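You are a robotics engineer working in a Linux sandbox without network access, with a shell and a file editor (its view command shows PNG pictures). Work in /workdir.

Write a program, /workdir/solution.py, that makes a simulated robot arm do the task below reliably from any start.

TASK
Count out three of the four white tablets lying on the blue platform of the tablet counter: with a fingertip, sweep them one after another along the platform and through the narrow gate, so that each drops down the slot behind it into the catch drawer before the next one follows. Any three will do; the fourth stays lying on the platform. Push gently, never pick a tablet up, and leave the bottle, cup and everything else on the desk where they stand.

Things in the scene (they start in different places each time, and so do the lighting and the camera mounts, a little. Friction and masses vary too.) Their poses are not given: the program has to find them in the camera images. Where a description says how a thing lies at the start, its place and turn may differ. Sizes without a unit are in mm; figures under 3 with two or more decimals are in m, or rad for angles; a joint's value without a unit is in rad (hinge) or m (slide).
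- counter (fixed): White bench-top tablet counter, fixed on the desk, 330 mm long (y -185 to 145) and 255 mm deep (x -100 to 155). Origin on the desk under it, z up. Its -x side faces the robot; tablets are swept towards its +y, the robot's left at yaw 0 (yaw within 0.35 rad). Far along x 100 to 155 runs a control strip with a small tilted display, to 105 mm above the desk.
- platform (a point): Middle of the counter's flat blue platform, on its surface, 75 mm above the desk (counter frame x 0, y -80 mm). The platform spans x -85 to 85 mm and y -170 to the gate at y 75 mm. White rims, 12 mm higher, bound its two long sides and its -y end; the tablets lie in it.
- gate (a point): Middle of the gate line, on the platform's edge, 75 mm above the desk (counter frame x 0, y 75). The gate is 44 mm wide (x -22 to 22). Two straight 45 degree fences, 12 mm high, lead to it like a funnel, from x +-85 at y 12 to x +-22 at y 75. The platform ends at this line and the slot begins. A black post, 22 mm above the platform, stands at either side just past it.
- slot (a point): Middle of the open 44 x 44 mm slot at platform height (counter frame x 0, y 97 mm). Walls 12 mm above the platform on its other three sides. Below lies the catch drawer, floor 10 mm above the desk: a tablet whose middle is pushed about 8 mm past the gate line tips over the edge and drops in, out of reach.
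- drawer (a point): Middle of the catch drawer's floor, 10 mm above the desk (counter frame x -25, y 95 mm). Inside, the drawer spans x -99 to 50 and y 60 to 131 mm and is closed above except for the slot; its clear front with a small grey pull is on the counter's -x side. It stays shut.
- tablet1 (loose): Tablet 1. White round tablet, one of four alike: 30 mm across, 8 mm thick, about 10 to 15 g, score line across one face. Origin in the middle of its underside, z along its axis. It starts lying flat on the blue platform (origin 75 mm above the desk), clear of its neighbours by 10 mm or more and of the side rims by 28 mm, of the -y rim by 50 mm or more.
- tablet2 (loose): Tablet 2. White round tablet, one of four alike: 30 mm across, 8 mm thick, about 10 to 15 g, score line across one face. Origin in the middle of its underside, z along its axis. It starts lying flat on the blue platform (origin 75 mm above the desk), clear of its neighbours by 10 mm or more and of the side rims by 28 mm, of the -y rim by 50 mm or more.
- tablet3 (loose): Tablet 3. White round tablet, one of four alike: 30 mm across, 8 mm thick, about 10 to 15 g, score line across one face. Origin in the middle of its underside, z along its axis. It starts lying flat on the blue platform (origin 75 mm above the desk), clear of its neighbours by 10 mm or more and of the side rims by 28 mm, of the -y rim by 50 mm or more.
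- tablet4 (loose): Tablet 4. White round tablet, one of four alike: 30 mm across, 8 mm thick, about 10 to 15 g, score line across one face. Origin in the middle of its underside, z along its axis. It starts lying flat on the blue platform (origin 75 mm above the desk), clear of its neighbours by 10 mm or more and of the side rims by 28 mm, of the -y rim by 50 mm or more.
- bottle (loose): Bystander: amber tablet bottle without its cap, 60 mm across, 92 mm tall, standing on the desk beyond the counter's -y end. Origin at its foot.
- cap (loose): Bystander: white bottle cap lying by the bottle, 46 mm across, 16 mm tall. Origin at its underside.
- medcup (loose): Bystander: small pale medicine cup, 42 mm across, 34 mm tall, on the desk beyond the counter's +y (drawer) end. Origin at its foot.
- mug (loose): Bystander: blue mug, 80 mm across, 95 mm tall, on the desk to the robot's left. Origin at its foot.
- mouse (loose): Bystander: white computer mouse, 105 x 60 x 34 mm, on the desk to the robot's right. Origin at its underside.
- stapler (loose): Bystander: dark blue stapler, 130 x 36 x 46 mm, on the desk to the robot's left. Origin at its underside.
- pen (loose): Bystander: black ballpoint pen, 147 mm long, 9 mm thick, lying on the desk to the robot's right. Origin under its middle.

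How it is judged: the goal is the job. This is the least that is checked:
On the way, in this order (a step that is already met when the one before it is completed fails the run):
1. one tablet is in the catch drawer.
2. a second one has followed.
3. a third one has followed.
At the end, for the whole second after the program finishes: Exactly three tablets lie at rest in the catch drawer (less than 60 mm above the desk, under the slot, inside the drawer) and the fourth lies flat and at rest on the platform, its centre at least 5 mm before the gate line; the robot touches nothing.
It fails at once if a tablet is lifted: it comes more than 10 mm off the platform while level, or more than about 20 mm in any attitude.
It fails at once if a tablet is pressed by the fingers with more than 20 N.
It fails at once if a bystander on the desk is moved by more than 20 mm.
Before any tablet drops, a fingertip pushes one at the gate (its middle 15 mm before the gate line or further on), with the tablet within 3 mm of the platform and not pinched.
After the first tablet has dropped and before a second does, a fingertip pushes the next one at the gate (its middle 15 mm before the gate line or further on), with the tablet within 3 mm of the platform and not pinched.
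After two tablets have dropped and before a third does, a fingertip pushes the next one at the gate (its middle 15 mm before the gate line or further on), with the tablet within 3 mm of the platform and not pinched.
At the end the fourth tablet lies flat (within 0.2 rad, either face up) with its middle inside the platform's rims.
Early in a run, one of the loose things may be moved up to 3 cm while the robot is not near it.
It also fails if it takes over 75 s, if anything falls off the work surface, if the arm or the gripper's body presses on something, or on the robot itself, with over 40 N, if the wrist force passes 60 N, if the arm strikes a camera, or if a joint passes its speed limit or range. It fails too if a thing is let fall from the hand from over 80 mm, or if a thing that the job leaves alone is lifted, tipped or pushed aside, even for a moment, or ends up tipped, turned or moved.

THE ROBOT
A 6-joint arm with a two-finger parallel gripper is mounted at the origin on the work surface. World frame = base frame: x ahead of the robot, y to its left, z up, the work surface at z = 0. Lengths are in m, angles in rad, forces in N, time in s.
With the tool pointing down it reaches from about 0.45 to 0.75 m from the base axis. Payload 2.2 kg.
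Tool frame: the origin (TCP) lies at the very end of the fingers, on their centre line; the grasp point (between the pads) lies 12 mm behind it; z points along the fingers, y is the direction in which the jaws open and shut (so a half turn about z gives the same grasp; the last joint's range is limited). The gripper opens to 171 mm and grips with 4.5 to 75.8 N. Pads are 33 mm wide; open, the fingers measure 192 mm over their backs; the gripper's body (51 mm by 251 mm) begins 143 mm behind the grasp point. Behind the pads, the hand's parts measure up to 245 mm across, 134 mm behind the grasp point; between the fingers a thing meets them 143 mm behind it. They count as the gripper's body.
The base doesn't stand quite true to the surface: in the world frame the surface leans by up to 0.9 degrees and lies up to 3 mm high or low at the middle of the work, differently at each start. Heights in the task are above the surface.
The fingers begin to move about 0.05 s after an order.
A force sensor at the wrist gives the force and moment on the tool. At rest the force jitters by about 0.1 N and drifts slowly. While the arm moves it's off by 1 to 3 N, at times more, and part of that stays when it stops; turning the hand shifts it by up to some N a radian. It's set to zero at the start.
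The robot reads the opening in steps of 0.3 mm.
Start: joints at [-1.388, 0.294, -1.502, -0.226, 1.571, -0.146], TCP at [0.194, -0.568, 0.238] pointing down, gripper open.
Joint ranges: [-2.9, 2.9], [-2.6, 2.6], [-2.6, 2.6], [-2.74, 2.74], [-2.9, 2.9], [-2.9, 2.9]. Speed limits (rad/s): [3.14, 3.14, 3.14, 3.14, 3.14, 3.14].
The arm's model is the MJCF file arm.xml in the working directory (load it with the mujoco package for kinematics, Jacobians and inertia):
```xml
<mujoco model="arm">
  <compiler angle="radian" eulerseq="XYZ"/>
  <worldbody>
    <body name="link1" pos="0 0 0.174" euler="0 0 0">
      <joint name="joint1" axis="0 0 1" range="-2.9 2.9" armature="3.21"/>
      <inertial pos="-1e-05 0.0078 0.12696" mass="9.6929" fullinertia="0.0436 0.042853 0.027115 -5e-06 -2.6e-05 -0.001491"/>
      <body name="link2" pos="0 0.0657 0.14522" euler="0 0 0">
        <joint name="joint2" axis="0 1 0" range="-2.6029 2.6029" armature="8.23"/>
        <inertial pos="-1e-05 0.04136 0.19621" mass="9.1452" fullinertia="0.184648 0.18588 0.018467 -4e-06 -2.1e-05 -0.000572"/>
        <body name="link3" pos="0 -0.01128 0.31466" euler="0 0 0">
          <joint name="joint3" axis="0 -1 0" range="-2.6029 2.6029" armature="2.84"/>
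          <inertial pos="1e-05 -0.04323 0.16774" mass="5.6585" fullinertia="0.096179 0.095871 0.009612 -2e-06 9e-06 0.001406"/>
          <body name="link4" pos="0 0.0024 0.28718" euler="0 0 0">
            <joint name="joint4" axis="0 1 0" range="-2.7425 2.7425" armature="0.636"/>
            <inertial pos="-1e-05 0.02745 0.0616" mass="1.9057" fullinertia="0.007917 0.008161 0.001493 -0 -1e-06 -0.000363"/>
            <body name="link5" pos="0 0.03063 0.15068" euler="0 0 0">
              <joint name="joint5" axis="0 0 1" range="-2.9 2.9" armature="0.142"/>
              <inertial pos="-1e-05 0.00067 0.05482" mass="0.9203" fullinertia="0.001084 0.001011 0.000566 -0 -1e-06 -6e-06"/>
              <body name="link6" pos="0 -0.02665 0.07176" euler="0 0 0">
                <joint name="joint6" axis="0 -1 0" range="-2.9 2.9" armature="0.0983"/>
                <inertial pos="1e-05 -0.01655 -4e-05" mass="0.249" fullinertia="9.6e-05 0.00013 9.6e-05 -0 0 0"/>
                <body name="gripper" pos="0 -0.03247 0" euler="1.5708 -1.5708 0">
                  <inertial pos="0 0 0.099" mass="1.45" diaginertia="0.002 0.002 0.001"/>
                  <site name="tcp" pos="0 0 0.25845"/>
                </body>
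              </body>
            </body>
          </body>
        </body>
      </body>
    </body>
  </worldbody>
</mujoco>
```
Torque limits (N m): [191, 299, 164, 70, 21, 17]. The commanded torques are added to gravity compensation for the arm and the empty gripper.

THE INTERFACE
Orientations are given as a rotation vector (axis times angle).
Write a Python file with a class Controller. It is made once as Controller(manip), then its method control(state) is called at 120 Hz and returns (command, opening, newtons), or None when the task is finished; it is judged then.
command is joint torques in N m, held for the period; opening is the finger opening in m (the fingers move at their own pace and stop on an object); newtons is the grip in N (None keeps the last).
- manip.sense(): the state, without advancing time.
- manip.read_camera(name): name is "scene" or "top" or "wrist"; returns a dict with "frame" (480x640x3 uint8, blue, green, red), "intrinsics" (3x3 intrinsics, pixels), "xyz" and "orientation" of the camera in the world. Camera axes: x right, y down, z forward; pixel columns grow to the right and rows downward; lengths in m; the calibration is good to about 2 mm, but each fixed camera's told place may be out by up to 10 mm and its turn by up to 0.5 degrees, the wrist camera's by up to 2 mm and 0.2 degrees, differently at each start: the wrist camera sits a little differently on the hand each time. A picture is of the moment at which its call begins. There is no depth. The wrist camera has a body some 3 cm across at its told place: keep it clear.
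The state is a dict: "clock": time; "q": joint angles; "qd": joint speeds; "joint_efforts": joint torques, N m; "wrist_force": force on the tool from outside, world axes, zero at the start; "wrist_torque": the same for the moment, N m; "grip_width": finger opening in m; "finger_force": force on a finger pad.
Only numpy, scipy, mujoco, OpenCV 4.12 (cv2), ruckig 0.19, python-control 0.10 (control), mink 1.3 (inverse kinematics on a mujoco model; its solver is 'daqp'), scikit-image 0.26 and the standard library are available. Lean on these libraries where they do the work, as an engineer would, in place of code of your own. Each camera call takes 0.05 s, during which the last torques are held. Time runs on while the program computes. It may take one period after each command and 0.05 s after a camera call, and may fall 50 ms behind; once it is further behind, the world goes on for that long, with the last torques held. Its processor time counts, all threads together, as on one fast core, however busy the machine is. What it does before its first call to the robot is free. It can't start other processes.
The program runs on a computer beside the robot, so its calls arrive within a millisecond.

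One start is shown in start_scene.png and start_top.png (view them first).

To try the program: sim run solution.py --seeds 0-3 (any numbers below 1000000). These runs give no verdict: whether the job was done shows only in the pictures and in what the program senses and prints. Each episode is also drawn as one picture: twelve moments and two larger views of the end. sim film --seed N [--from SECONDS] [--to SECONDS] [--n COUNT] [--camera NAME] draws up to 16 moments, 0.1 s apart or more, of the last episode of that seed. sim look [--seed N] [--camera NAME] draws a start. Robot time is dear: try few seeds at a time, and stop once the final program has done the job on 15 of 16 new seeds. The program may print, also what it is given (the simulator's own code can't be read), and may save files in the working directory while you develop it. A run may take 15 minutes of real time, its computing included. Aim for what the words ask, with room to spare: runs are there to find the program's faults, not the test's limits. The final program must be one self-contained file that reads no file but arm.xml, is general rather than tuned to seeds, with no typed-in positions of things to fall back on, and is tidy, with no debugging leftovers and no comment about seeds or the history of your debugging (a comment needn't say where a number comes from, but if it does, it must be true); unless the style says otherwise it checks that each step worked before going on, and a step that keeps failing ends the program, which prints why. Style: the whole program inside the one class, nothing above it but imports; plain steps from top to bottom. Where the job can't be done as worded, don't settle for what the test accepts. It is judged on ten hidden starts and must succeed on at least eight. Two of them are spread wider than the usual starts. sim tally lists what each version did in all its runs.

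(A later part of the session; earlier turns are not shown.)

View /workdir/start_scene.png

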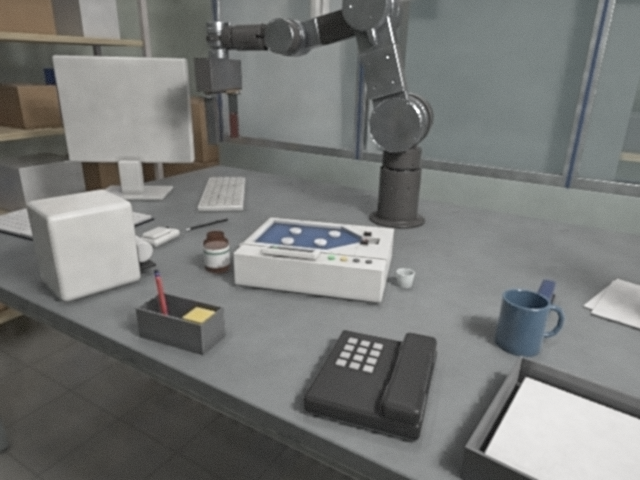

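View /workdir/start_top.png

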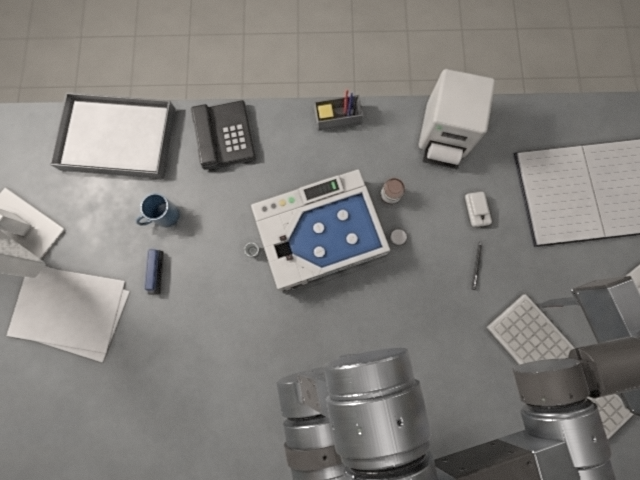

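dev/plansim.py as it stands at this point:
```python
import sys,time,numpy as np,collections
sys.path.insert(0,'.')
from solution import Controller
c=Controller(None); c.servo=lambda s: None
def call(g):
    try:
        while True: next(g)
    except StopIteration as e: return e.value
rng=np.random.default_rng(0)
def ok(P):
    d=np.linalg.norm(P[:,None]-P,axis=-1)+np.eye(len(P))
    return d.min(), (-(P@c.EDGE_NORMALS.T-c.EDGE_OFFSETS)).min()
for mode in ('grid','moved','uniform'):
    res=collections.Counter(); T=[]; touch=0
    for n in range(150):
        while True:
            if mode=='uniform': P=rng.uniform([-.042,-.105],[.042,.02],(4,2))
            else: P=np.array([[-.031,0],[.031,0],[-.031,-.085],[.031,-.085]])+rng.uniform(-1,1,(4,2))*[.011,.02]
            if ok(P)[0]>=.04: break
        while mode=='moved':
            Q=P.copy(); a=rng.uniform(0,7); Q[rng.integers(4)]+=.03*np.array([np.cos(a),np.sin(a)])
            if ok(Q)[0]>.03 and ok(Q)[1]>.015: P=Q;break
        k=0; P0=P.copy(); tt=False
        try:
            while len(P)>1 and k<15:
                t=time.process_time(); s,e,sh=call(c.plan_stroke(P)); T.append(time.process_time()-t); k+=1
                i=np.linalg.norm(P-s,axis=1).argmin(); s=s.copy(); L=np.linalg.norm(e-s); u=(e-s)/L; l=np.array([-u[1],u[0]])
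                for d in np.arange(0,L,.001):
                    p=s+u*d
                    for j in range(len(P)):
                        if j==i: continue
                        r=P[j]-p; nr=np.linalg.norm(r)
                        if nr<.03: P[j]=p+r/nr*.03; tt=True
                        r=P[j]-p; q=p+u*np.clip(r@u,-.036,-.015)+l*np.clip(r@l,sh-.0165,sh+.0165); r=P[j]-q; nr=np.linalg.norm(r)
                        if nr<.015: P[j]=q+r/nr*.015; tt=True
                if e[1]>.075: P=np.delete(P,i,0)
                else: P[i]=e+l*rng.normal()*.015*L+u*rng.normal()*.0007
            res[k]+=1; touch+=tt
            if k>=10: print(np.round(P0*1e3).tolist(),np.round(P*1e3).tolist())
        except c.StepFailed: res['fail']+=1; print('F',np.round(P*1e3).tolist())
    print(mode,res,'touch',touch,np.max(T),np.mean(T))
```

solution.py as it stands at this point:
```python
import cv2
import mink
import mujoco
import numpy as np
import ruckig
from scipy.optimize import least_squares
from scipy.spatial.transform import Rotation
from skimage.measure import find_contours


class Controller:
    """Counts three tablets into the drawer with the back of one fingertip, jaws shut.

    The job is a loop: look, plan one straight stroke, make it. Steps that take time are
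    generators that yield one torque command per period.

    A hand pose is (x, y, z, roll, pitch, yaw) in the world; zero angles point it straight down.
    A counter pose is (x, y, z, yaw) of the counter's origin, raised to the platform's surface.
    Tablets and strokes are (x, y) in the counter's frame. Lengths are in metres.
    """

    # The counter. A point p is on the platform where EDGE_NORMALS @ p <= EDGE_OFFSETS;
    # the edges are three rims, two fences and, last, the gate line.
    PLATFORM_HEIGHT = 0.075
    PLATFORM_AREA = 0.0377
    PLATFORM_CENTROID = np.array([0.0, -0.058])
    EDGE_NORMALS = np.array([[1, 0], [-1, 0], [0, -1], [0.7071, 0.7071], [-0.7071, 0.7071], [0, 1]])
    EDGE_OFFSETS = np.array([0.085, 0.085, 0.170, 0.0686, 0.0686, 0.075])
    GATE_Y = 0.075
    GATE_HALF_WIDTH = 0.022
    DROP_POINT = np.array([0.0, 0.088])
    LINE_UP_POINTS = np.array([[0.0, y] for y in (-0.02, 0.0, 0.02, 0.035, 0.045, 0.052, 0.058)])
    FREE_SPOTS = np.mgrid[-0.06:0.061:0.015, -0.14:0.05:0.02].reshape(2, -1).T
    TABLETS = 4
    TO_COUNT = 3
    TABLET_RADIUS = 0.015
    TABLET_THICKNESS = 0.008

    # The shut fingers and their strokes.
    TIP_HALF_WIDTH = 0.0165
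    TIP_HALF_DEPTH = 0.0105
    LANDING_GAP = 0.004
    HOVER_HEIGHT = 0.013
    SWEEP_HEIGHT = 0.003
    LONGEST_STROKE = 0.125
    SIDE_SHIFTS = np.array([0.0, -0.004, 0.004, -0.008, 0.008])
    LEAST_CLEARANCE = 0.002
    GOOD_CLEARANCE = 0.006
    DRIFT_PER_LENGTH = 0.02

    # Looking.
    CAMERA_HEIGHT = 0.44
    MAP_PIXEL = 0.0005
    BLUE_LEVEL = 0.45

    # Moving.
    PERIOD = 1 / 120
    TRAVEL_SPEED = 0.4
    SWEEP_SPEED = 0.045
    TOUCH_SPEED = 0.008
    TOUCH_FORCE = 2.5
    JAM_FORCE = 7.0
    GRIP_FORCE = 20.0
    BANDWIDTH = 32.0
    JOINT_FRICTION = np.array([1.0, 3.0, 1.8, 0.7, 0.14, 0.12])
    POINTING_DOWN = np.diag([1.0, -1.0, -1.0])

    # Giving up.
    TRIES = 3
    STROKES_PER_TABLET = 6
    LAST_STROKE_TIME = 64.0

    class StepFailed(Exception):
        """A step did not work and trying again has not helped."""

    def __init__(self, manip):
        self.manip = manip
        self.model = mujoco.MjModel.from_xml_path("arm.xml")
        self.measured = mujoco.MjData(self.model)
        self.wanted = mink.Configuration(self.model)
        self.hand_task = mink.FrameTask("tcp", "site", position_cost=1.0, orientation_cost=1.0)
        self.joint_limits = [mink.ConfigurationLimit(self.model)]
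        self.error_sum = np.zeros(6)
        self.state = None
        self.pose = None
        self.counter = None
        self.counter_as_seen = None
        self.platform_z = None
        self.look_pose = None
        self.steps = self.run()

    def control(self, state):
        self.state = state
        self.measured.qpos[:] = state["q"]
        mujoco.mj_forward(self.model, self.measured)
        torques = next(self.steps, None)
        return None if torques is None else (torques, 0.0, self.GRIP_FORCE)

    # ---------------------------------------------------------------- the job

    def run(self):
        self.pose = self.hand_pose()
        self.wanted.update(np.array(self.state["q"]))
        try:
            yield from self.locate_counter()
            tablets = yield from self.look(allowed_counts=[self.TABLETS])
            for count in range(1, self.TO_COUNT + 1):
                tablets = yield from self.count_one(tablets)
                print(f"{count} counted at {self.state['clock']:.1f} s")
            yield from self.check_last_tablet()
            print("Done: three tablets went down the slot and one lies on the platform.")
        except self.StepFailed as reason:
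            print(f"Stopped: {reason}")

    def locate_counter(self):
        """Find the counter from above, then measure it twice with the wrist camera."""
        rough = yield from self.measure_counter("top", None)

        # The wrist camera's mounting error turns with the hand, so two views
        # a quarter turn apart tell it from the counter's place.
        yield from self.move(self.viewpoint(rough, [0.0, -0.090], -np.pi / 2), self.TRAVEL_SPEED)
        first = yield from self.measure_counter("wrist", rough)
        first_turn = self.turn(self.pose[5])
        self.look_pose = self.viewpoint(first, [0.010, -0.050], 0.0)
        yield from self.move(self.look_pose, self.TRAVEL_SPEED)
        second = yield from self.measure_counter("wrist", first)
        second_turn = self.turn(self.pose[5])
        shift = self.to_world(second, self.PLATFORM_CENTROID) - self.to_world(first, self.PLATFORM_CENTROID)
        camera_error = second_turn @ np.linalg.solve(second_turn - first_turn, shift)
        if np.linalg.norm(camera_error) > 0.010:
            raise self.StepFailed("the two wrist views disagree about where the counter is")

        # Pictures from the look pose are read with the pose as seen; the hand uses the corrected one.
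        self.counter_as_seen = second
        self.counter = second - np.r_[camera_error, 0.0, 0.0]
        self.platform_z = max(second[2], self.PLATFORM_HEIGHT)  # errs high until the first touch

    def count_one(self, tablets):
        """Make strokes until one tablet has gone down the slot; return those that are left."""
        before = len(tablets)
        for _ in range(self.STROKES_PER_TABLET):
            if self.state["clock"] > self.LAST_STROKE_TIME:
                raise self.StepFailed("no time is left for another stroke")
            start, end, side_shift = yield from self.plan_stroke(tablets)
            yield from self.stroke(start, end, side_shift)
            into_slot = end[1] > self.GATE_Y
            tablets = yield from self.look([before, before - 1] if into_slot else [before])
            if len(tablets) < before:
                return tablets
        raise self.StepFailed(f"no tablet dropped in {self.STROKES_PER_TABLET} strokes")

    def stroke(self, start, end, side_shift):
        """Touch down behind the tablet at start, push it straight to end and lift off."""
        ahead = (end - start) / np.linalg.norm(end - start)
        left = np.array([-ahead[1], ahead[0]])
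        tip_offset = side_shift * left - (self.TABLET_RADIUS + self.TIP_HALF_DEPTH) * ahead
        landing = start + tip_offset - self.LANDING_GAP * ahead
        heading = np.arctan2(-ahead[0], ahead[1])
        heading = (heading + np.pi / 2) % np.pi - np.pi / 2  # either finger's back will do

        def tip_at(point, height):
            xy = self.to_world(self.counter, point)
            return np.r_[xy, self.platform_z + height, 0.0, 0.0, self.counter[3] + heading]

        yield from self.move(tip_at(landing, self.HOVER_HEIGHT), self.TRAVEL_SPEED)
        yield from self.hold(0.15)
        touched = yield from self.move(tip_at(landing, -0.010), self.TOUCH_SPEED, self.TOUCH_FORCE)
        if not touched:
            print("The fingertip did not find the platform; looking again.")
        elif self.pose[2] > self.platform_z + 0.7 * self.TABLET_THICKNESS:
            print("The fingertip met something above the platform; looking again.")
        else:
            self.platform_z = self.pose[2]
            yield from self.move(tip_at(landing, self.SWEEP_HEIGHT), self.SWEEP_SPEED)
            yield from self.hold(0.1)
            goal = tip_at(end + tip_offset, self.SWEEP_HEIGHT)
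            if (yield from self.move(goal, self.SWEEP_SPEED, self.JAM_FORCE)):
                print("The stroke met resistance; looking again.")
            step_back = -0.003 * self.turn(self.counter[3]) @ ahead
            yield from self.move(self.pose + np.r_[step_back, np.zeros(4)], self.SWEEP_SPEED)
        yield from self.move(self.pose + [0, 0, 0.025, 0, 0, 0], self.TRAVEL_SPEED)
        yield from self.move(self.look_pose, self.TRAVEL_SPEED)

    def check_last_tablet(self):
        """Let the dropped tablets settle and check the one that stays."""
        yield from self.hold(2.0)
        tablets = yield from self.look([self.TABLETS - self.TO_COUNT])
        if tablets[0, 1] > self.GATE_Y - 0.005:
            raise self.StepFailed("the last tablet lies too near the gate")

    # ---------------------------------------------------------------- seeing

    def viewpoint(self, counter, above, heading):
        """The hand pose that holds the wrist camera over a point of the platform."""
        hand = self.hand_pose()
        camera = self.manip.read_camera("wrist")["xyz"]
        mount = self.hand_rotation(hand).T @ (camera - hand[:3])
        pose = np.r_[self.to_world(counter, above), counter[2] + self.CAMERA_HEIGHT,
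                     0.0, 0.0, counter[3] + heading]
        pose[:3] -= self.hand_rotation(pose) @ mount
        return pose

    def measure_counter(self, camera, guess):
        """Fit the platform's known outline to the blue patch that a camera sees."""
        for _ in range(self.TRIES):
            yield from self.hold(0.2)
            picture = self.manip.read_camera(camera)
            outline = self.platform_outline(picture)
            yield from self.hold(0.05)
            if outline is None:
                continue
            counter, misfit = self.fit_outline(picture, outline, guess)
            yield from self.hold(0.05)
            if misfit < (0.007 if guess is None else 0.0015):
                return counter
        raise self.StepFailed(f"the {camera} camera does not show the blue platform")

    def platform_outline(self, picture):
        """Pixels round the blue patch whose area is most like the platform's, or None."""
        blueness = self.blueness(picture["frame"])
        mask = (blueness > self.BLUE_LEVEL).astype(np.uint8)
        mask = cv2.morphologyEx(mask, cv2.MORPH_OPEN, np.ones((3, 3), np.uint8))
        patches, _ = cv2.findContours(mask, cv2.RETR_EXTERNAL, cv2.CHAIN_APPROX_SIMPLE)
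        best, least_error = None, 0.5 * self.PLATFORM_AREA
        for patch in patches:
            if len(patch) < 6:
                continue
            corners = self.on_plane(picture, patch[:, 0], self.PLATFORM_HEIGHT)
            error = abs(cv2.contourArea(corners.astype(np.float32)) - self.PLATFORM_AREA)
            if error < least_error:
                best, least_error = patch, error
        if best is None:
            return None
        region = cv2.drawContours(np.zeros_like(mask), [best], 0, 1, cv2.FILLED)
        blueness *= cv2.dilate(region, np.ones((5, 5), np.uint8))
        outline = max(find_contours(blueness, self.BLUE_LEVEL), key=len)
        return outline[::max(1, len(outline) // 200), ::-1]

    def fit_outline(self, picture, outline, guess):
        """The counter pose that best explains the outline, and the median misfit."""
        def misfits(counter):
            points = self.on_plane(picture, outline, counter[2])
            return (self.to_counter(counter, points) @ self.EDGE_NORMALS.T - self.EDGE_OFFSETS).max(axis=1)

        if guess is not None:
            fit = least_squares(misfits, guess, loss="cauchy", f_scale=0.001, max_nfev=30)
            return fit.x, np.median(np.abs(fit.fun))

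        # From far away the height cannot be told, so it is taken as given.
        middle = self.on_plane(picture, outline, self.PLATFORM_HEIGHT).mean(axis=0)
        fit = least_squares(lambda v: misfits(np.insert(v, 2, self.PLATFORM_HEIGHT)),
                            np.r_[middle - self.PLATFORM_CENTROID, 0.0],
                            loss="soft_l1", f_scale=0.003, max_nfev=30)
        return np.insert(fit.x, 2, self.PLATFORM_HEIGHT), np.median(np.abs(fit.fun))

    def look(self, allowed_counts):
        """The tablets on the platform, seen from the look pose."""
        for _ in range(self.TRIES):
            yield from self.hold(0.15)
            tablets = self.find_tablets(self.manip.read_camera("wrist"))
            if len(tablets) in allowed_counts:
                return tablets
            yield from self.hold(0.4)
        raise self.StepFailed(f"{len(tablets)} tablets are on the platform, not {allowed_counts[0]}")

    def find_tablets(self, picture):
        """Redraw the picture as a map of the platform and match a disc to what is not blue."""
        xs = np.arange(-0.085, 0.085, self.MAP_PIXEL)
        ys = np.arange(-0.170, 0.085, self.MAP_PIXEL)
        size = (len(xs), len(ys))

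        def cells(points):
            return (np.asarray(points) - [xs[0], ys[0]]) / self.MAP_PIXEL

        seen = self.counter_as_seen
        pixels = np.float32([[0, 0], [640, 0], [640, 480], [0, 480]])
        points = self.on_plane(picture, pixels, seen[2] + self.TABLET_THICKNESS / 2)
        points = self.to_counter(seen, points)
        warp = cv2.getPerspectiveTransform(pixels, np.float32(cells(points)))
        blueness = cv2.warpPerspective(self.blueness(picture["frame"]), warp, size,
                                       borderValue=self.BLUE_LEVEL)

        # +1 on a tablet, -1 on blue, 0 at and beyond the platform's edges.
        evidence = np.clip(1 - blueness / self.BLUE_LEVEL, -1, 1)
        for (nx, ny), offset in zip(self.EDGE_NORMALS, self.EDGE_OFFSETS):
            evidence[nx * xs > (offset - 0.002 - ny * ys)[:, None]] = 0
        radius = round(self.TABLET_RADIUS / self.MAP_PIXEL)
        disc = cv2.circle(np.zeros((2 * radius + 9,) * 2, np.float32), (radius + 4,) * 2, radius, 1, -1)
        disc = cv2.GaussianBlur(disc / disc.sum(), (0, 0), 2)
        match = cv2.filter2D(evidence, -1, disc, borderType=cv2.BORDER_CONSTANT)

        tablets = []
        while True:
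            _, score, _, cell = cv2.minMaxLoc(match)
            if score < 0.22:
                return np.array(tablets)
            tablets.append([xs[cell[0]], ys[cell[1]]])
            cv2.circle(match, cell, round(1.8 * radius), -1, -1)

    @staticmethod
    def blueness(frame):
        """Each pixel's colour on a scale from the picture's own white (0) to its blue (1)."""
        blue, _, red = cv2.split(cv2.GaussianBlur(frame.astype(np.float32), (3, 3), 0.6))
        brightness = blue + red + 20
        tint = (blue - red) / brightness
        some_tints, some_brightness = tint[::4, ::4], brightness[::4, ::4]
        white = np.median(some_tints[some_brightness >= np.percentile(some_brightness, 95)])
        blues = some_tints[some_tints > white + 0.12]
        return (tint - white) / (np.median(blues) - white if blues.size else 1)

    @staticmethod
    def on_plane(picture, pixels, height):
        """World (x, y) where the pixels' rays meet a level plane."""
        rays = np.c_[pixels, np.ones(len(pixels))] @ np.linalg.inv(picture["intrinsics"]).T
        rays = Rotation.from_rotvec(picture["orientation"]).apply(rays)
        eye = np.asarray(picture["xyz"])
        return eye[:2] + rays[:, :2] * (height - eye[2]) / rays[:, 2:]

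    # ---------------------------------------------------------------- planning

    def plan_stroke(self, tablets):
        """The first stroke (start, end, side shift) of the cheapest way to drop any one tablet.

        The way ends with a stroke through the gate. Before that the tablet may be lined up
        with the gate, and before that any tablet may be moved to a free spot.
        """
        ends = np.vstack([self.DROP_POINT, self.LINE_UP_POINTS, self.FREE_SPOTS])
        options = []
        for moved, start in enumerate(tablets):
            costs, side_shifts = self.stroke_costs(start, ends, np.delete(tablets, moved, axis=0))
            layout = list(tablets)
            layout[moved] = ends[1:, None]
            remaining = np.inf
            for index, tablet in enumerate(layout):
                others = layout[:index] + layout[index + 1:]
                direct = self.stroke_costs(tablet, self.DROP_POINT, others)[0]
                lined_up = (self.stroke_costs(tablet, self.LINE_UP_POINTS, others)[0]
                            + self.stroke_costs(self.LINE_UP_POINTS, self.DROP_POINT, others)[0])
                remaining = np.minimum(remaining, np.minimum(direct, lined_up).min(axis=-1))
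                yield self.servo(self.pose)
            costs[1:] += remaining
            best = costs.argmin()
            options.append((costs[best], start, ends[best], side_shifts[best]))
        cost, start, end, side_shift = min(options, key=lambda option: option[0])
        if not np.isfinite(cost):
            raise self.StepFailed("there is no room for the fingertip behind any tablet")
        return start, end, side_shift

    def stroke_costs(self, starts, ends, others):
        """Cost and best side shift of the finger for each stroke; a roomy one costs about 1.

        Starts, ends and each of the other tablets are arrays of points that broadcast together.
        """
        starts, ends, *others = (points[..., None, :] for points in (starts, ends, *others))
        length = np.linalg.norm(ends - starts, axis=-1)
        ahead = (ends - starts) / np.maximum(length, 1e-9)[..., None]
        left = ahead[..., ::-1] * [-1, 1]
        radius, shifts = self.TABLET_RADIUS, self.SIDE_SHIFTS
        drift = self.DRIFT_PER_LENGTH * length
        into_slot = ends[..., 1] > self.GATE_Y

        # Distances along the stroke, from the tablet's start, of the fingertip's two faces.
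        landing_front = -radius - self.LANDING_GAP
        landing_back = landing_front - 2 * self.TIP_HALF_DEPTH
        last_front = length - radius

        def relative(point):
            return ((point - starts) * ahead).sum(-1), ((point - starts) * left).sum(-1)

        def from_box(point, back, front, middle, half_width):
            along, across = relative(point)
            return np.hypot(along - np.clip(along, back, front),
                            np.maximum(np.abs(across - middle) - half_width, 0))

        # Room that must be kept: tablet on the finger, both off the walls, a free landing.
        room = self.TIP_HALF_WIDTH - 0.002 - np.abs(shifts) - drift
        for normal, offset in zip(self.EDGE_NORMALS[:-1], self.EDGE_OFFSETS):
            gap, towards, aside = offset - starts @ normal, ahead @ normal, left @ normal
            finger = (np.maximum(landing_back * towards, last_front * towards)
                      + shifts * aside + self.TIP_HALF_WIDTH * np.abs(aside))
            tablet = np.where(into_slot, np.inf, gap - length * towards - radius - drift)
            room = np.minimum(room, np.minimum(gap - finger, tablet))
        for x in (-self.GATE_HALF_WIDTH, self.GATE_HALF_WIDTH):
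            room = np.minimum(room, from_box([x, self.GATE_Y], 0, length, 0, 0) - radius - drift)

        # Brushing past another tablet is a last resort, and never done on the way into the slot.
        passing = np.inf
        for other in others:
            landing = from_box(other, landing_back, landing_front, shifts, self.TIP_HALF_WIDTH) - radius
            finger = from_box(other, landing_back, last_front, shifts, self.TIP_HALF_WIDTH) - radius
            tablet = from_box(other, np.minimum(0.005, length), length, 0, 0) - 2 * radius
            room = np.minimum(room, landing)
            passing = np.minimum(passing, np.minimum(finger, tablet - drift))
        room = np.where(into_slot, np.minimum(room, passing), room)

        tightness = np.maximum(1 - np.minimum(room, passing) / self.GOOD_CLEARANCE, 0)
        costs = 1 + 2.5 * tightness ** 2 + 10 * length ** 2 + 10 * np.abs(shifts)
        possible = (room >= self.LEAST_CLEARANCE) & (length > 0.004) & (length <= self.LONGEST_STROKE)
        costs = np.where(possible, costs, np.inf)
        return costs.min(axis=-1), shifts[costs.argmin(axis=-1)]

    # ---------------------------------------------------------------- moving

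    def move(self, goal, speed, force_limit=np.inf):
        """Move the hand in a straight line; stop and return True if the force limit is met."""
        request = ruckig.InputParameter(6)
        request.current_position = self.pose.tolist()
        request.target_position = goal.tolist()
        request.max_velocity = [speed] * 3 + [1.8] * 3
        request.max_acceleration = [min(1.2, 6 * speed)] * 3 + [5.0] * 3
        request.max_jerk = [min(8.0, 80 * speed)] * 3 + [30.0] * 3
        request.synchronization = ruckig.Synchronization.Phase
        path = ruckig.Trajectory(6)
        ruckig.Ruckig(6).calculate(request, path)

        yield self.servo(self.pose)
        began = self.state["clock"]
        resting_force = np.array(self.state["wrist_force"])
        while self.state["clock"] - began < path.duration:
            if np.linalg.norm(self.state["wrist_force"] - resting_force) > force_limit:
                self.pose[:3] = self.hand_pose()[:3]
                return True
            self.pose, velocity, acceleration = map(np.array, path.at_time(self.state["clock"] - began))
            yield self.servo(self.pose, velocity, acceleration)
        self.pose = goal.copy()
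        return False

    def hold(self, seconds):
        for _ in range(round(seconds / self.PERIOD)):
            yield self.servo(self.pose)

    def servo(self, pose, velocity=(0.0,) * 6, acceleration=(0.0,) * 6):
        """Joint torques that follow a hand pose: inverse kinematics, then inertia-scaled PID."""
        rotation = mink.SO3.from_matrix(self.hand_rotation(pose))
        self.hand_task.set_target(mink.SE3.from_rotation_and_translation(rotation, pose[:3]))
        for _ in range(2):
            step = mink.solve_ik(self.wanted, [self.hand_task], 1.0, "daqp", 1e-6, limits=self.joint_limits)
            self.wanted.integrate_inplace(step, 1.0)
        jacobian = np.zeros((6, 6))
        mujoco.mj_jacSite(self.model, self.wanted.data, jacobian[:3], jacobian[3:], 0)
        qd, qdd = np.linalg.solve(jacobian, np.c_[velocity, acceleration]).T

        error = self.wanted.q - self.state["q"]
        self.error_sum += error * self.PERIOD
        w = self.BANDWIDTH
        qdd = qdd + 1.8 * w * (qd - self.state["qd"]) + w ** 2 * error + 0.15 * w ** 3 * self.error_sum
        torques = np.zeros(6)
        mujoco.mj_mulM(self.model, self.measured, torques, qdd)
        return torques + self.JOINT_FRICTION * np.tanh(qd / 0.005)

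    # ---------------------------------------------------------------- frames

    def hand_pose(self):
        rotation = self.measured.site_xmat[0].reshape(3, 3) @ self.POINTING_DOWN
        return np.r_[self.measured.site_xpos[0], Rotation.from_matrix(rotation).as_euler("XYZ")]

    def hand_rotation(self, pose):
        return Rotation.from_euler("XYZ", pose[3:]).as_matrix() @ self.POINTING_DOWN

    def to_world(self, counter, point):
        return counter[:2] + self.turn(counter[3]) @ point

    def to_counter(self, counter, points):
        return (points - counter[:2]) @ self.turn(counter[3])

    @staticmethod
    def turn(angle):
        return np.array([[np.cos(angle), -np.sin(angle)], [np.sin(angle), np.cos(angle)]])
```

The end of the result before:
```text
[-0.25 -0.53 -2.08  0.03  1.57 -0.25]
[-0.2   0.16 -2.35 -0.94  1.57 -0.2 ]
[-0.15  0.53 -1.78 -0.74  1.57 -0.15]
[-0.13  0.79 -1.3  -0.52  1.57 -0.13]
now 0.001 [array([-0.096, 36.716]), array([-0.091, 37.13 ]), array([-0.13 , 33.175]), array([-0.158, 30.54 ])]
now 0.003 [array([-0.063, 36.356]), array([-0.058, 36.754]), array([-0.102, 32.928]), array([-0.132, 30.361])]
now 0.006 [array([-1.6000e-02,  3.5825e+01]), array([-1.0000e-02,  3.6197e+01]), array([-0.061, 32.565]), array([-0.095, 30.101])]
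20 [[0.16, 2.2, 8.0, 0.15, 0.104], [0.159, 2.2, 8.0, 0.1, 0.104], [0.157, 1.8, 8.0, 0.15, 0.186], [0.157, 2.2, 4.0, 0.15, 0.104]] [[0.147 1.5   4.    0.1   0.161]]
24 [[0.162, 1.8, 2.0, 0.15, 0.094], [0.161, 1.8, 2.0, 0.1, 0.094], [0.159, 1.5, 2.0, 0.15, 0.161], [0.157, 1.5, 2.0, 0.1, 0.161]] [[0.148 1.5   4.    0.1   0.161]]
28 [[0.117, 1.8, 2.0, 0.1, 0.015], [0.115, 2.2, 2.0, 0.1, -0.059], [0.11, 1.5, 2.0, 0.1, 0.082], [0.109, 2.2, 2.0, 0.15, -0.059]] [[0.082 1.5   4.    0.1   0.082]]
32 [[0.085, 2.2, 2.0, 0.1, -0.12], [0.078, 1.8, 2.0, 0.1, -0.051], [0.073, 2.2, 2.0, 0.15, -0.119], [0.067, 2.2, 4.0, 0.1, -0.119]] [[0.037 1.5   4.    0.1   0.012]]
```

```bash
cd /workdir; python - <<'E'
s=open('solution.py').read()
def rep(a,b):
    global s
    assert s.count(a)==1,a
    s=s.replace(a,b)
rep("TOUCH_FORCE = 2.5","TOUCH_FORCE = 3.5")
rep("BANDWIDTH = 32.0","BANDWIDTH = 25.0\n    BLEND_RATE = 4.0")
rep("        self.error_sum = np.zeros(6)\n","        self.error_sum = np.zeros(6)\n        self.blended_q = None\n")
rep("""        self.state = state
""","""        # The joints are springy and q follows the links' wobble. Feeding that back would excite it,
        # so the servo's stiffness acts on the integral of qd, drawn slowly towards q.
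        if self.state is None:
            self.blended_q = np.array(state["q"])
        else:
            elapsed = state["clock"] - self.state["clock"]
            self.blended_q += elapsed * (state["qd"] + self.state["qd"]) / 2
            self.blended_q += min(1.0, self.BLEND_RATE * elapsed) * (state["q"] - self.blended_q)
        self.state = state
""")
rep("""        error = self.wanted.q - self.state["q"]
        self.error_sum += error * self.PERIOD
        w = self.BANDWIDTH
        qdd = qdd + 1.8 * w * (qd - self.state["qd"]) + w ** 2 * error + 0.15 * w ** 3 * self.error_sum
""","""        self.error_sum += (self.wanted.q - self.state["q"]) * self.PERIOD
        w = self.BANDWIDTH
        qdd = (qdd + 1.7 * w * (qd - self.state["qd"]) + w ** 2 * (self.wanted.q - self.blended_q)
               + 0.15 * w ** 3 * self.error_sum)
""")
open('solution.py','w').write(s)
E
cat solution.py dev/wrap.py > dev/dbg.py; sim run dev/dbg.py --seeds 18,13 | tee dev/out.txt
cat > dev/n.py <<'E'
import pickle,numpy as np,re
np.set_printoptions(precision=1,suppress=True,linewidth=220)
for f in re.findall(r'dev/rec_\d+.pkl',open('dev/out.txt').read()):
  r=pickle.load(open(f,'rb')); L=np.array(r['log'])
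  print([round(float(np.linalg.norm(L[a:b-4,13:16]-L[a+1,13:16],axis=1).max()),1) for a,b,fl in r['ev'] if fl<5], 'peak',np.linalg.norm(L[:,13:16],axis=1).max(),'max err',np.abs(L[:,1:4]-L[:,7:10]).max(0)*1e3)
  a,b,_=r['ev'][4]; print(((L[:,9]-L[:,3])[a-18:b+250:4]*1e3))
E
python dev/n.py
```

```text
seed 18: ran (50.08 s)
  peaks (forces smoothed over 0.04 s; joint_speed as a share of its limit): {'wrist_N': 5.3, 'joint_speed': 0.58}
  printed:
    fit [ 0.5739  0.0668  0.075  -0.295 ] 1.56
    fit [ 0.5706  0.0621  0.0814 -0.294 ] 0.23
    fit [ 0.5694  0.0615  0.081  -0.293 ] 0.18
    camerr [-0.9  0.3  0.   0. ]
     t=4.7 see [[36.0, -88.5], [-22.5, -83.0], [30.0, -16.5], [-21.0, -3.5]]
     stroke [-21.   -3.5] [ 0. 40.] 0.0 z 78.1  | F 2.1 exy 0.7 ez 0.7 | F 1.4 exy 0.4 ez 0.1
     t=11.6 see [[0.0, 40.0], [-22.5, -83.0], [36.0, -88.5], [30.0, -16.5]]
     stroke [ 0. 40.] [ 0. 88.] 0.0 z 78.7  | F 1.1 exy 0.8 ez 1.1 | F 1.1 exy 0.6 ez 0.2
     t=18.2 see [[-22.5, -83.0], [30.0, -16.5], [36.0, -88.5]]
    1 counted at 18.2 s
     stroke [ 30.  -16.5] [ 0. 35.] 0.0 z 78.9  | F 3.1 exy 0.8 ez 1.2 | F 1.3 exy 0.5 ez 0.2
     t=25.1 see [[-22.5, -83.0], [36.0, -88.5], [0.0, 35.5]]
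     stroke [ 0.  35.5] [ 0. 88.] 0.0 z 78.7  | F 1.2 exy 0.8 ez 1.1 | F 1.0 exy 0.6 ez 0.2
     t=31.9 see [[-22.5, -83.0], [36.0, -88.5]]
    2 counted at 31.9 s
     stroke [-22.5 -83. ] [ 0. 20.] 0.0 z 77.7  | F 0.8 exy 0.8 ez 0.6 | F 1.0 exy 0.4 ez 0.1
     t=39.6 see [[0.0, 20.0], [36.0, -88.5]]
     stroke [ 0. 20.] [ 0. 88.] 0.0 z 78.6  | F 1.5 exy 0.8 ez 1.1 | F 0.9 exy 0.6 ez 0.1
     t=46.5 see [[36.0, -88.5]]
    3 counted at 46.5 s
     t=48.7 see [[36.0, -88.5]]
    Done: three tablets went down the slot and one lies on the platform.
    dev/rec_2176796.pkl
seed 13: ran (49.36 s)
  peaks (forces smoothed over 0.04 s; joint_speed as a share of its limit): {'wrist_N': 5.53, 'joint_speed': 0.6}
  printed:
    fit [ 0.6038 -0.0278  0.075  -0.1673] 1.06
    fit [ 0.5867 -0.0366  0.077  -0.1666] 0.2
    fit [ 0.5885 -0.0364  0.0751 -0.1649] 0.4
    camerr [ 1.1 -0.9  0.   0. ]
     t=4.5 see [[40.5, 10.0], [-40.5, 9.0], [31.5, -102.0], [-40.0, -93.5]]
     stroke [40.5 10. ] [ 0. 58.] 0.0 z 73.4  | F 0.7 exy 0.8 ez 1.3 | F 0.9 exy 0.6 ez 0.3
     t=11.6 see [[0.0, 58.5], [-40.5, 9.0], [31.5, -102.0], [-40.0, -93.5]]
     stroke [ 0.  58.5] [ 0. 88.] 0.0 z 74.1  | F 0.5 exy 0.9 ez 1.1 | F 1.0 exy 0.3 ez 0.2
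     t=17.9 see [[-40.0, 9.0], [-40.5, -93.5], [31.5, -102.0]]
    1 counted at 17.9 s
     stroke [-40.   9.] [ 0. 58.] 0.0 z 74.5  | F 1.8 exy 0.8 ez 0.7 | F 1.3 exy 0.2 ez 0.2
     t=24.4 see [[-0.5, 58.0], [31.5, -102.0], [-40.5, -93.5]]
     stroke [-0.5 58. ] [ 0. 88.] 0.0 z 74.1  | F 0.7 exy 0.8 ez 1.1 | F 1.1 exy 0.3 ez 0.2
     t=30.8 see [[-40.0, -93.5], [31.5, -102.0]]
    2 counted at 30.8 s
     stroke [-40.  -93.5] [0. 0.] 0.0 z 74.2  | F 1.8 exy 0.8 ez 0.7 | F 1.3 exy 0.4 ez 0.1
     t=38.2 see [[31.5, -102.0], [-0.5, -0.5]]
     stroke [-0.5 -0.5] [ 0. 88.] 0.0 z 74.0  | F 0.7 exy 0.8 ez 1.1 | F 1.0 exy 0.7 ez 0.2
     t=45.8 see [[31.5, -102.0]]
    3 counted at 45.8 s
     t=48.0 see [[31.5, -102.0]]
    Done: three tablets went down the slot and one lies on the platform.
    dev/rec_2176765.pkl
seed 13 drawn, picture: /workdir/pics/film_9_13.png
seed 18 drawn, picture: /workdir/pics/film_9_18.png
2 run
[0.6, 0.7, 0.5, 0.5, 0.6, 0.6] peak 11.131821717181428 max err [1.6 0.9 2.1]
[ 1.8  1.9  1.8  1.6  1.3  1.1  0.9  0.7  0.6  0.4  0.1 -0.1 -0.2 -0.2 -0.2 -0.2 -0.1 -0.1 -0.  -0.1 -0.1 -0.1 -0.  -0.  -0.  -0.  -0.   0.  -0.  -0.  -0.1 -0.  -0.   0.   0.   0.   0.   0.   0.   0.  -0.  -0.  -0.
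 -0.  -0.  -0.  -0.  -0.  -0.  -0.  -0.  -0.  -0.   0.   0.   0.   0.  -0.   0.1 -0.1 -0.4 -0.5 -0.3  0.1  0.4  0.5  0.2 -0.1 -0.2  0.   0.2  0.2  0.1 -0.1 -0.1 -0.1 -0.1 -0.1 -0.  -0.  -0.1 -0.1 -0.1 -0.  -0.  -0.
 -0.   0.   0.  -0.  -0.  -0.  -0.  -0.  -0.  -0.  -0.   0.  -0.  -0.  -0.  -0.   0.   0.   0.   0.   0.   0.   0.   0.   0.   0.   0.   0.   0.   0.  -0.  -0.  -0.  -0. ]
[0.6, 0.5, 0.7, 0.6, 0.5, 0.6] peak 12.72692540243895 max err [1.6 1.1 2.6]
[ 1.2  1.3  1.2  1.   0.8  0.6  0.6  0.5  0.4  0.1 -0.2 -0.4 -0.5 -0.4 -0.4 -0.3 -0.3 -0.2 -0.2 -0.2 -0.2 -0.2 -0.2 -0.2 -0.1 -0.1 -0.1 -0.1 -0.1 -0.1 -0.1 -0.1 -0.  -0.  -0.  -0.  -0.  -0.  -0.  -0.  -0.  -0.  -0.
 -0.  -0.  -0.  -0.  -0.  -0.  -0.  -0.  -0.  -0.   0.   0.   0.  -0.   0.  -0.1 -0.3 -0.4 -0.2  0.1  0.4  0.4  0.2 -0.1 -0.1  0.1  0.2  0.1 -0.  -0.1 -0.1 -0.1 -0.1 -0.1 -0.1 -0.1 -0.1 -0.1 -0.1 -0.1 -0.1 -0.1 -0.1
 -0.1 -0.  -0.  -0.  -0.1 -0.  -0.  -0.  -0.  -0.  -0.  -0.1 -0.1 -0.1 -0.  -0.  -0.  -0.  -0.   0.   0.   0.   0.   0.   0.1  0.1  0.  -0.  -0.  -0.   0.   0.   0. ]
```

```bash
cd /workdir; sim run solution.py --seeds 1000-1007 | tee dev/f1.txt
cat > dev/ends.py <<'E'
import sys,re,cv2,numpy as np
a=[]
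for s,f in re.findall(r'seed (\d+) drawn, picture: (\S+)',open(sys.argv[1]).read()):
    im=cv2.imread(f); x=np.vstack([im[675:935,:600],im[725:1015,600:]]); cv2.putText(x,s,(5,250),0,.8,(0,255,255),2); a.append(x)
while len(a)%4: a.append(0*a[0])
cv2.imwrite('dev/m.png',cv2.resize(np.vstack([np.hstack(a[i:i+4]) for i in range(0,len(a),4)]),None,fx=.8,fy=.8,interpolation=cv2.INTER_AREA))
E
python dev/ends.py dev/f1.txt
```

View /workdir/dev/m.png

```text
seed 1000: ran (49.54 s)
  peaks (forces smoothed over 0.04 s; joint_speed as a share of its limit): {'wrist_N': 8.48, 'joint_speed': 0.62}
  printed:
    1 counted at 18.1 s
    2 counted at 31.4 s
    3 counted at 46.0 s
    Done: three tablets went down the slot and one lies on the platform.
seed 1001: ran (50.11 s)
  peaks (forces smoothed over 0.04 s; joint_speed as a share of its limit): {'wrist_N': 5.14, 'joint_speed': 0.61}
  printed:
    1 counted at 18.2 s
    2 counted at 31.9 s
    3 counted at 46.6 s
    Done: three tablets went down the slot and one lies on the platform.
seed 1002: ran (49.77 s)
  peaks (forces smoothed over 0.04 s; joint_speed as a share of its limit): {'wrist_N': 8.14, 'joint_speed': 0.62}
  printed:
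    1 counted at 17.9 s
    2 counted at 31.4 s
    3 counted at 46.2 s
    Done: three tablets went down the slot and one lies on the platform.
seed 1003: ran (49.51 s)
  peaks (forces smoothed over 0.04 s; joint_speed as a share of its limit): {'wrist_N': 5.42, 'joint_speed': 0.62}
  printed:
    1 counted at 17.9 s
    2 counted at 30.9 s
    3 counted at 46.0 s
    Done: three tablets went down the slot and one lies on the platform.
seed 1004: ran (49.67 s)
  peaks (forces smoothed over 0.04 s; joint_speed as a share of its limit): {'wrist_N': 6.4, 'joint_speed': 0.59}
  printed:
    1 counted at 18.0 s
    2 counted at 31.0 s
    3 counted at 46.1 s
    Done: three tablets went down the slot and one lies on the platform.
seed 1005: ran (50.57 s)
  peaks (forces smoothed over 0.04 s; joint_speed as a share of its limit): {'wrist_N': 7.29, 'joint_speed': 0.6}
  printed:
    1 counted at 18.4 s
    2 counted at 31.7 s
    3 counted at 47.0 s
    Done: three tablets went down the slot and one lies on the platform.
seed 1006: ran (50.19 s)
  peaks (forces smoothed over 0.04 s; joint_speed as a share of its limit): {'wrist_N': 6.83, 'joint_speed': 0.59}
  printed:
    1 counted at 18.1 s
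    2 counted at 31.6 s
    3 counted at 46.6 s
    Done: three tablets went down the slot and one lies on the platform.
seed 1007: ran (50.11 s)
  peaks (forces smoothed over 0.04 s; joint_speed as a share of its limit): {'wrist_N': 5.66, 'joint_speed': 0.59}
  printed:
    1 counted at 17.9 s
    2 counted at 31.6 s
    3 counted at 46.6 s
    Done: three tablets went down the slot and one lies on the platform.
seed 1000 drawn, picture: /workdir/pics/film_17_1000.png
seed 1001 drawn, picture: /workdir/pics/film_17_1001.png
seed 1002 drawn, picture: /workdir/pics/film_17_1002.png
seed 1003 drawn, picture: /workdir/pics/film_17_1003.png
seed 1004 drawn, picture: /workdir/pics/film_17_1004.png
seed 1005 drawn, picture: /workdir/pics/film_17_1005.png
seed 1006 drawn, picture: /workdir/pics/film_17_1006.png
seed 1007 drawn, picture: /workdir/pics/film_17_1007.png
8 run
```

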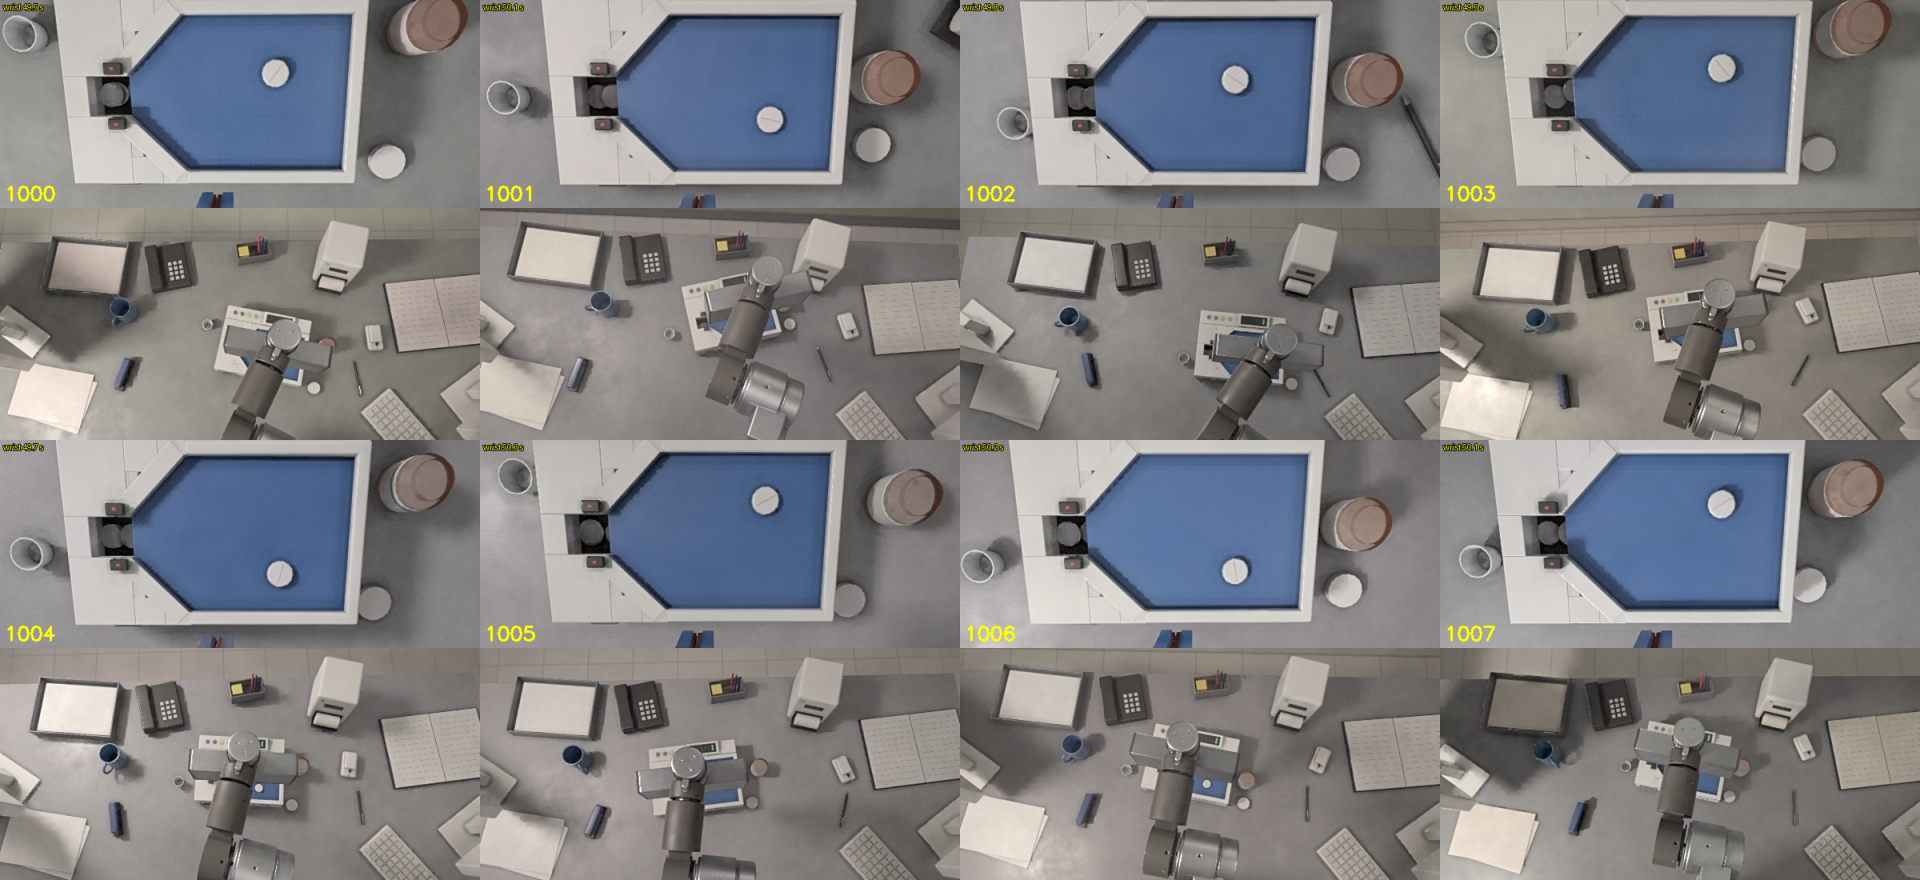

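```bash
cd /workdir; cat > dev/r.py <<'E'
import sys,numpy as np,mujoco
sys.path.insert(0,'.')
from solution import Controller
c=Controller(None); c.state=dict(q=np.zeros(6),qd=np.zeros(6)); c.blended_q=np.zeros(6)
for z in (.072,.28):
  for x in (.45,.42,.40,.39,.38,.37,.35,.32,.3,.7,.75,.78):
    c.wanted.update(np.array([-.2,.3,-1.7,-.44,1.57,-.2]))
    for i in range(8): c.servo(np.array([x,0,z,0,0,0]))
    print(x,z,np.round(c.wanted.q,2),np.round(c.wanted.data.site_xpos[0],3))
E
python dev/r.py
```

```text
0.45 0.072 [-0.2   0.19 -2.36 -0.98  1.57 -0.2 ] [0.45  0.    0.072]
0.42 0.072 [-0.21  0.11 -2.47 -1.    1.57 -0.21] [ 0.42  -0.     0.072]
0.4 0.072 [-0.22  0.05 -2.53 -1.01  1.57 -0.22] [ 0.4   -0.     0.072]
0.39 0.072 [-0.23  0.02 -2.57 -1.02  1.57 -0.23] [ 0.39  -0.     0.072]
0.38 0.072 [-0.23 -0.01 -2.6  -1.02  1.57 -0.23] [0.38  0.    0.072]
0.37 0.072 [-0.23 -0.04 -2.6  -0.99  1.57 -0.23] [0.376 0.    0.075]
0.35 0.072 [-0.24 -0.11 -2.6  -0.92  1.57 -0.24] [0.369 0.    0.083]
0.32 0.072 [-0.25 -0.24 -2.6  -0.78  1.57 -0.25] [0.355 0.    0.099]
0.3 0.072 [-0.26 -0.35 -2.6  -0.66  1.57 -0.26] [0.341 0.    0.112]
0.7 0.072 [-0.13  0.8  -1.31 -0.54  1.57 -0.13] [0.7   0.    0.072]
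0.75 0.072 [-0.12  0.96 -1.01 -0.4   1.57 -0.12] [0.75  0.    0.072]
0.78 0.072 [-0.11  1.07 -0.78 -0.28  1.57 -0.11] [0.78  0.    0.072]
0.45 0.28 [-0.2  -0.21 -1.89 -0.1   1.57 -0.2 ] [ 0.45 -0.    0.28]
0.42 0.28 [-0.21 -0.32 -1.96 -0.07  1.57 -0.21] [0.42 0.   0.28]
0.4 0.28 [-0.22 -0.39 -2.   -0.05  1.57 -0.22] [ 0.4  -0.    0.28]
0.39 0.28 [-0.23 -0.42 -2.02 -0.03  1.57 -0.23] [ 0.39 -0.    0.28]
0.38 0.28 [-0.23 -0.46 -2.04 -0.01  1.57 -0.23] [ 0.38 -0.    0.28]
0.37 0.28 [-0.24 -0.5  -2.06  0.01  1.57 -0.24] [0.37 0.   0.28]
0.35 0.28 [-0.25 -0.57 -2.09  0.05  1.57 -0.25] [ 0.35 -0.    0.28]
0.32 0.28 [-0.28 -0.69 -2.14  0.12  1.57 -0.28] [ 0.32 -0.    0.28]
0.3 0.28 [-0.3  -0.77 -2.16  0.18  1.57 -0.3 ] [0.3  0.   0.28]
0.7 0.28 [-0.13  0.63 -0.85  0.09  1.57 -0.13] [ 0.7  -0.    0.28]
0.75 0.28 [-0.12  0.91 -0.36  0.3   1.57 -0.12] [ 0.75 -0.    0.28]
0.78 0.28 [-0.11  1.29  0.4   0.67  1.57 -0.11] [0.755 0.003 0.267]
```

```bash
cd /workdir; python - <<'E'
s=open('solution.py').read()
def rep(a,b):
    global s
    assert s.count(a)==1,a
    s=s.replace(a,b)
rep("DROP_POINT = np.array([0.0, 0.088])","DROP_POINTS = np.array([[x, 0.088] for x in (0.0, -0.002, 0.002, -0.004, 0.004)])")
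rep("    DRIFT_PER_LENGTH = 0.02\n","    DRIFT_PER_LENGTH = 0.02\n    LEAST_REACH = 0.392  # nearer the base than this, the elbow is almost at its stop\n    GOOD_REACH = 0.42\n")
rep("np.vstack([self.DROP_POINT, ","np.vstack([self.DROP_POINTS, ")
rep("ends[1:, None]","ends[:, None]")
rep("self.stroke_costs(tablet, self.DROP_POINT, others)","self.stroke_costs(tablet, self.DROP_POINTS, others)")
rep("self.LINE_UP_POINTS, self.DROP_POINT, others","self.LINE_UP_POINTS, self.DROP_POINTS[0], others")
rep("np.minimum(direct, lined_up).min(axis=-1))","np.minimum(direct.min(axis=-1), lined_up.min(axis=-1)))")
rep("costs[1:] += remaining","costs += np.where(ends[:, 1] > self.GATE_Y, 0.0, remaining)")
rep("""        tightness = np""","""        base = self.to_counter(self.counter, np.zeros(2))
        reach = from_box(base, landing_back + self.TIP_HALF_DEPTH, last_front - self.TIP_HALF_DEPTH, shifts, 0)
        tightness = np""")
rep("""        costs = 1 + 2.5 * tightness ** 2 + 10 * length ** 2 + 10 * np.abs(shifts)
        possible = (room >= self.LEAST_CLEARANCE) & (length > 0.004) & (length <= self.LONGEST_STROKE)
""","""        costs = (1 + 2.5 * tightness ** 2 + 10 * length ** 2 + 10 * np.abs(shifts)
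                 + 10 * np.maximum(self.GOOD_REACH - reach, 0))
        possible = ((room >= self.LEAST_CLEARANCE) & (reach >= self.LEAST_REACH)
                    & (length > 0.004) & (length <= self.LONGEST_STROKE))
""")
rep('"there is no room for the fingertip behind any tablet"','"the fingertip has no room or reach to bring any tablet to the gate"')
open('solution.py','w').write(s)
p=open('dev/plansim.py').read()
p=p.replace("for mode in ('grid','moved','uniform'):","for mode,x0,x1 in (('grid',.45,.6),('moved',.45,.6),('uniform',.45,.6),('grid',.43,.45),('grid',.41,.43)):").replace("        k=0;","        c.counter=np.array([rng.uniform(x0,x1),rng.uniform(-.15,.15),.075,rng.uniform(-.35,.35)])\n        k=0;").replace("; print('F',np.round(P*1e3).tolist())","").replace("print(mode,","print(mode,x0,")
open('dev/plansim.py','w').write(p)
E
python dev/plansim.py
cat solution.py dev/wrap.py > dev/dbg.py
cat dev/dbg.py - > dev/fault.py <<'E'

Dbg=Controller
class Controller(Dbg):
    n=0
    def locate_counter(s):
        yield from super().locate_counter()
    def stroke(s,a,b,sh):
        s.n+=1
        if s.n==2: b=np.array([.003,.0755])   # leave it on the brink, off centre
        if s.n==4: a=a+(b-a)/np.linalg.norm(b-a)*.028   # land on top of the tablet
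        yield from super().stroke(a,b,sh)
E
cat dev/dbg.py - > dev/near.py <<'E'

Dbg=Controller
class Controller(Dbg):
    def run(s):
        s.pose=s.hand_pose(); s.wanted.update(np.array(s.state['q']))
        a=-1.15; u=np.array([np.cos(a),np.sin(a)])
        yield from s.move(np.r_[.392*u,.2,0,0,a],.3)
        for yaw in (0,1.3,-1.3):
            yield from s.move(np.r_[.392*u,.074,0,0,a+yaw],.1); yield from s.hold(.4)
            print(s.state['q'].round(3),((s.hand_pose()-s.pose)*1e3).round(1),s.state['wrist_force'].round(1),s.state['joint_efforts'].round(1),s.error_sum.round(4))
E
sim run dev/fault.py --seeds 21; sim run dev/near.py --seeds 21
```

```text
grid 0.45 Counter({5: 74, 4: 42, 6: 34}) touch 0 0.04540260899999993 0.021157725985175173
moved 0.45 Counter({5: 80, 6: 44, 4: 24, 7: 1, 'fail': 1}) touch 0 0.04466593200000091 0.021653899688715905
uniform 0.45 Counter({5: 68, 6: 60, 4: 17, 7: 5}) touch 0 0.043406658000002096 0.020589235936488252
grid 0.43 Counter({5: 65, 4: 42, 6: 40, 8: 1, 7: 1, 'fail': 1}) touch 1 0.038776236000003905 0.017245542958721667
grid 0.41 Counter({5: 63, 6: 43, 4: 26, 'fail': 11, 7: 7}) touch 5 0.041447447999999554 0.017241678696731978
seed 21: ran (22.88 s)
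  peaks (forces smoothed over 0.04 s; joint_speed as a share of its limit): {'wrist_N': 5.77, 'joint_speed': 0.58}
  printed:
    fit [ 0.5135  0.1165  0.075  -0.2928] 0.38
    fit [ 0.5008  0.1066  0.0799 -0.2874] 0.25
    fit [ 0.5024  0.1077  0.0789 -0.2872] 0.28
    camerr [ 1.3 -0.2  0.   0. ]
     t=4.9 see [[-20.0, -99.5], [41.0, 0.5], [25.0, -100.0], [-28.0, 9.5]]
     stroke [-28.    9.5] [ 4. 88.] -4.0 z 76.2  | F 0.7 exy 0.7 ez 0.6 | F 1.1 exy 0.5 ez 0.1
     t=12.3 see [[25.0, -100.0], [-20.0, -99.5], [41.0, 0.5]]
    1 counted at 12.3 s
     stroke [41.   0.5] [ 3.  75.5] 0.0 z 75.3  | F 1.6 exy 0.8 ez 1.2 | F 1.1 exy 0.4 ez 0.3
     t=19.9 see [[-20.0, -99.5], [25.0, -100.0]]
     t=20.5 see [[-20.0, -99.5], [25.0, -100.0]]
     t=21.1 see [[-20.0, -99.5], [25.0, -100.0]]
    Stopped: 2 tablets are on the platform, not 3
    dev/rec_2179991.pkl
seed 21 drawn, picture: /workdir/pics/film_18_21.png
1 run
seed 21: ran (8.35 s)
  peaks (forces smoothed over 0.04 s; joint_speed as a share of its limit): {'wrist_N': 2.2, 'joint_speed': 0.57}
  printed:
    [-1.375  0.017 -2.557 -1.004  1.571 -0.225] [ 0.  -0.1  0.1 -0.5 -0.  -0. ] [0.  0.1 0.3] [  1.8 -17.1  16.3  -6.4   0.2  -0.1] [ 0.0001  0.     -0.0003 -0.      0.0002 -0.0005]
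    [-1.375  0.017 -2.558 -1.004  1.571 -1.525] [-0.   0.1 -0.1  0.2  0.1  0.3] [-0.2  0.1  0.4] [ -0.4 -15.6  18.6  -5.9   0.2   0. ] [-0.0001  0.0001  0.      0.0004  0.0003  0.0001]
    [-1.375  0.017 -2.557 -1.004  1.571  1.075] [-0.  -0.   0.  -0.1  0.1 -0. ] [ 0.  -0.3  0.3] [ -0.6 -16.4  20.4  -6.    0.2  -0. ] [-0.0001  0.0001  0.0002  0.0005  0.0005 -0.0001]
    dev/rec_2180078.pkl
seed 21 drawn, picture: /workdir/pics/film_19_21.png
1 run
```

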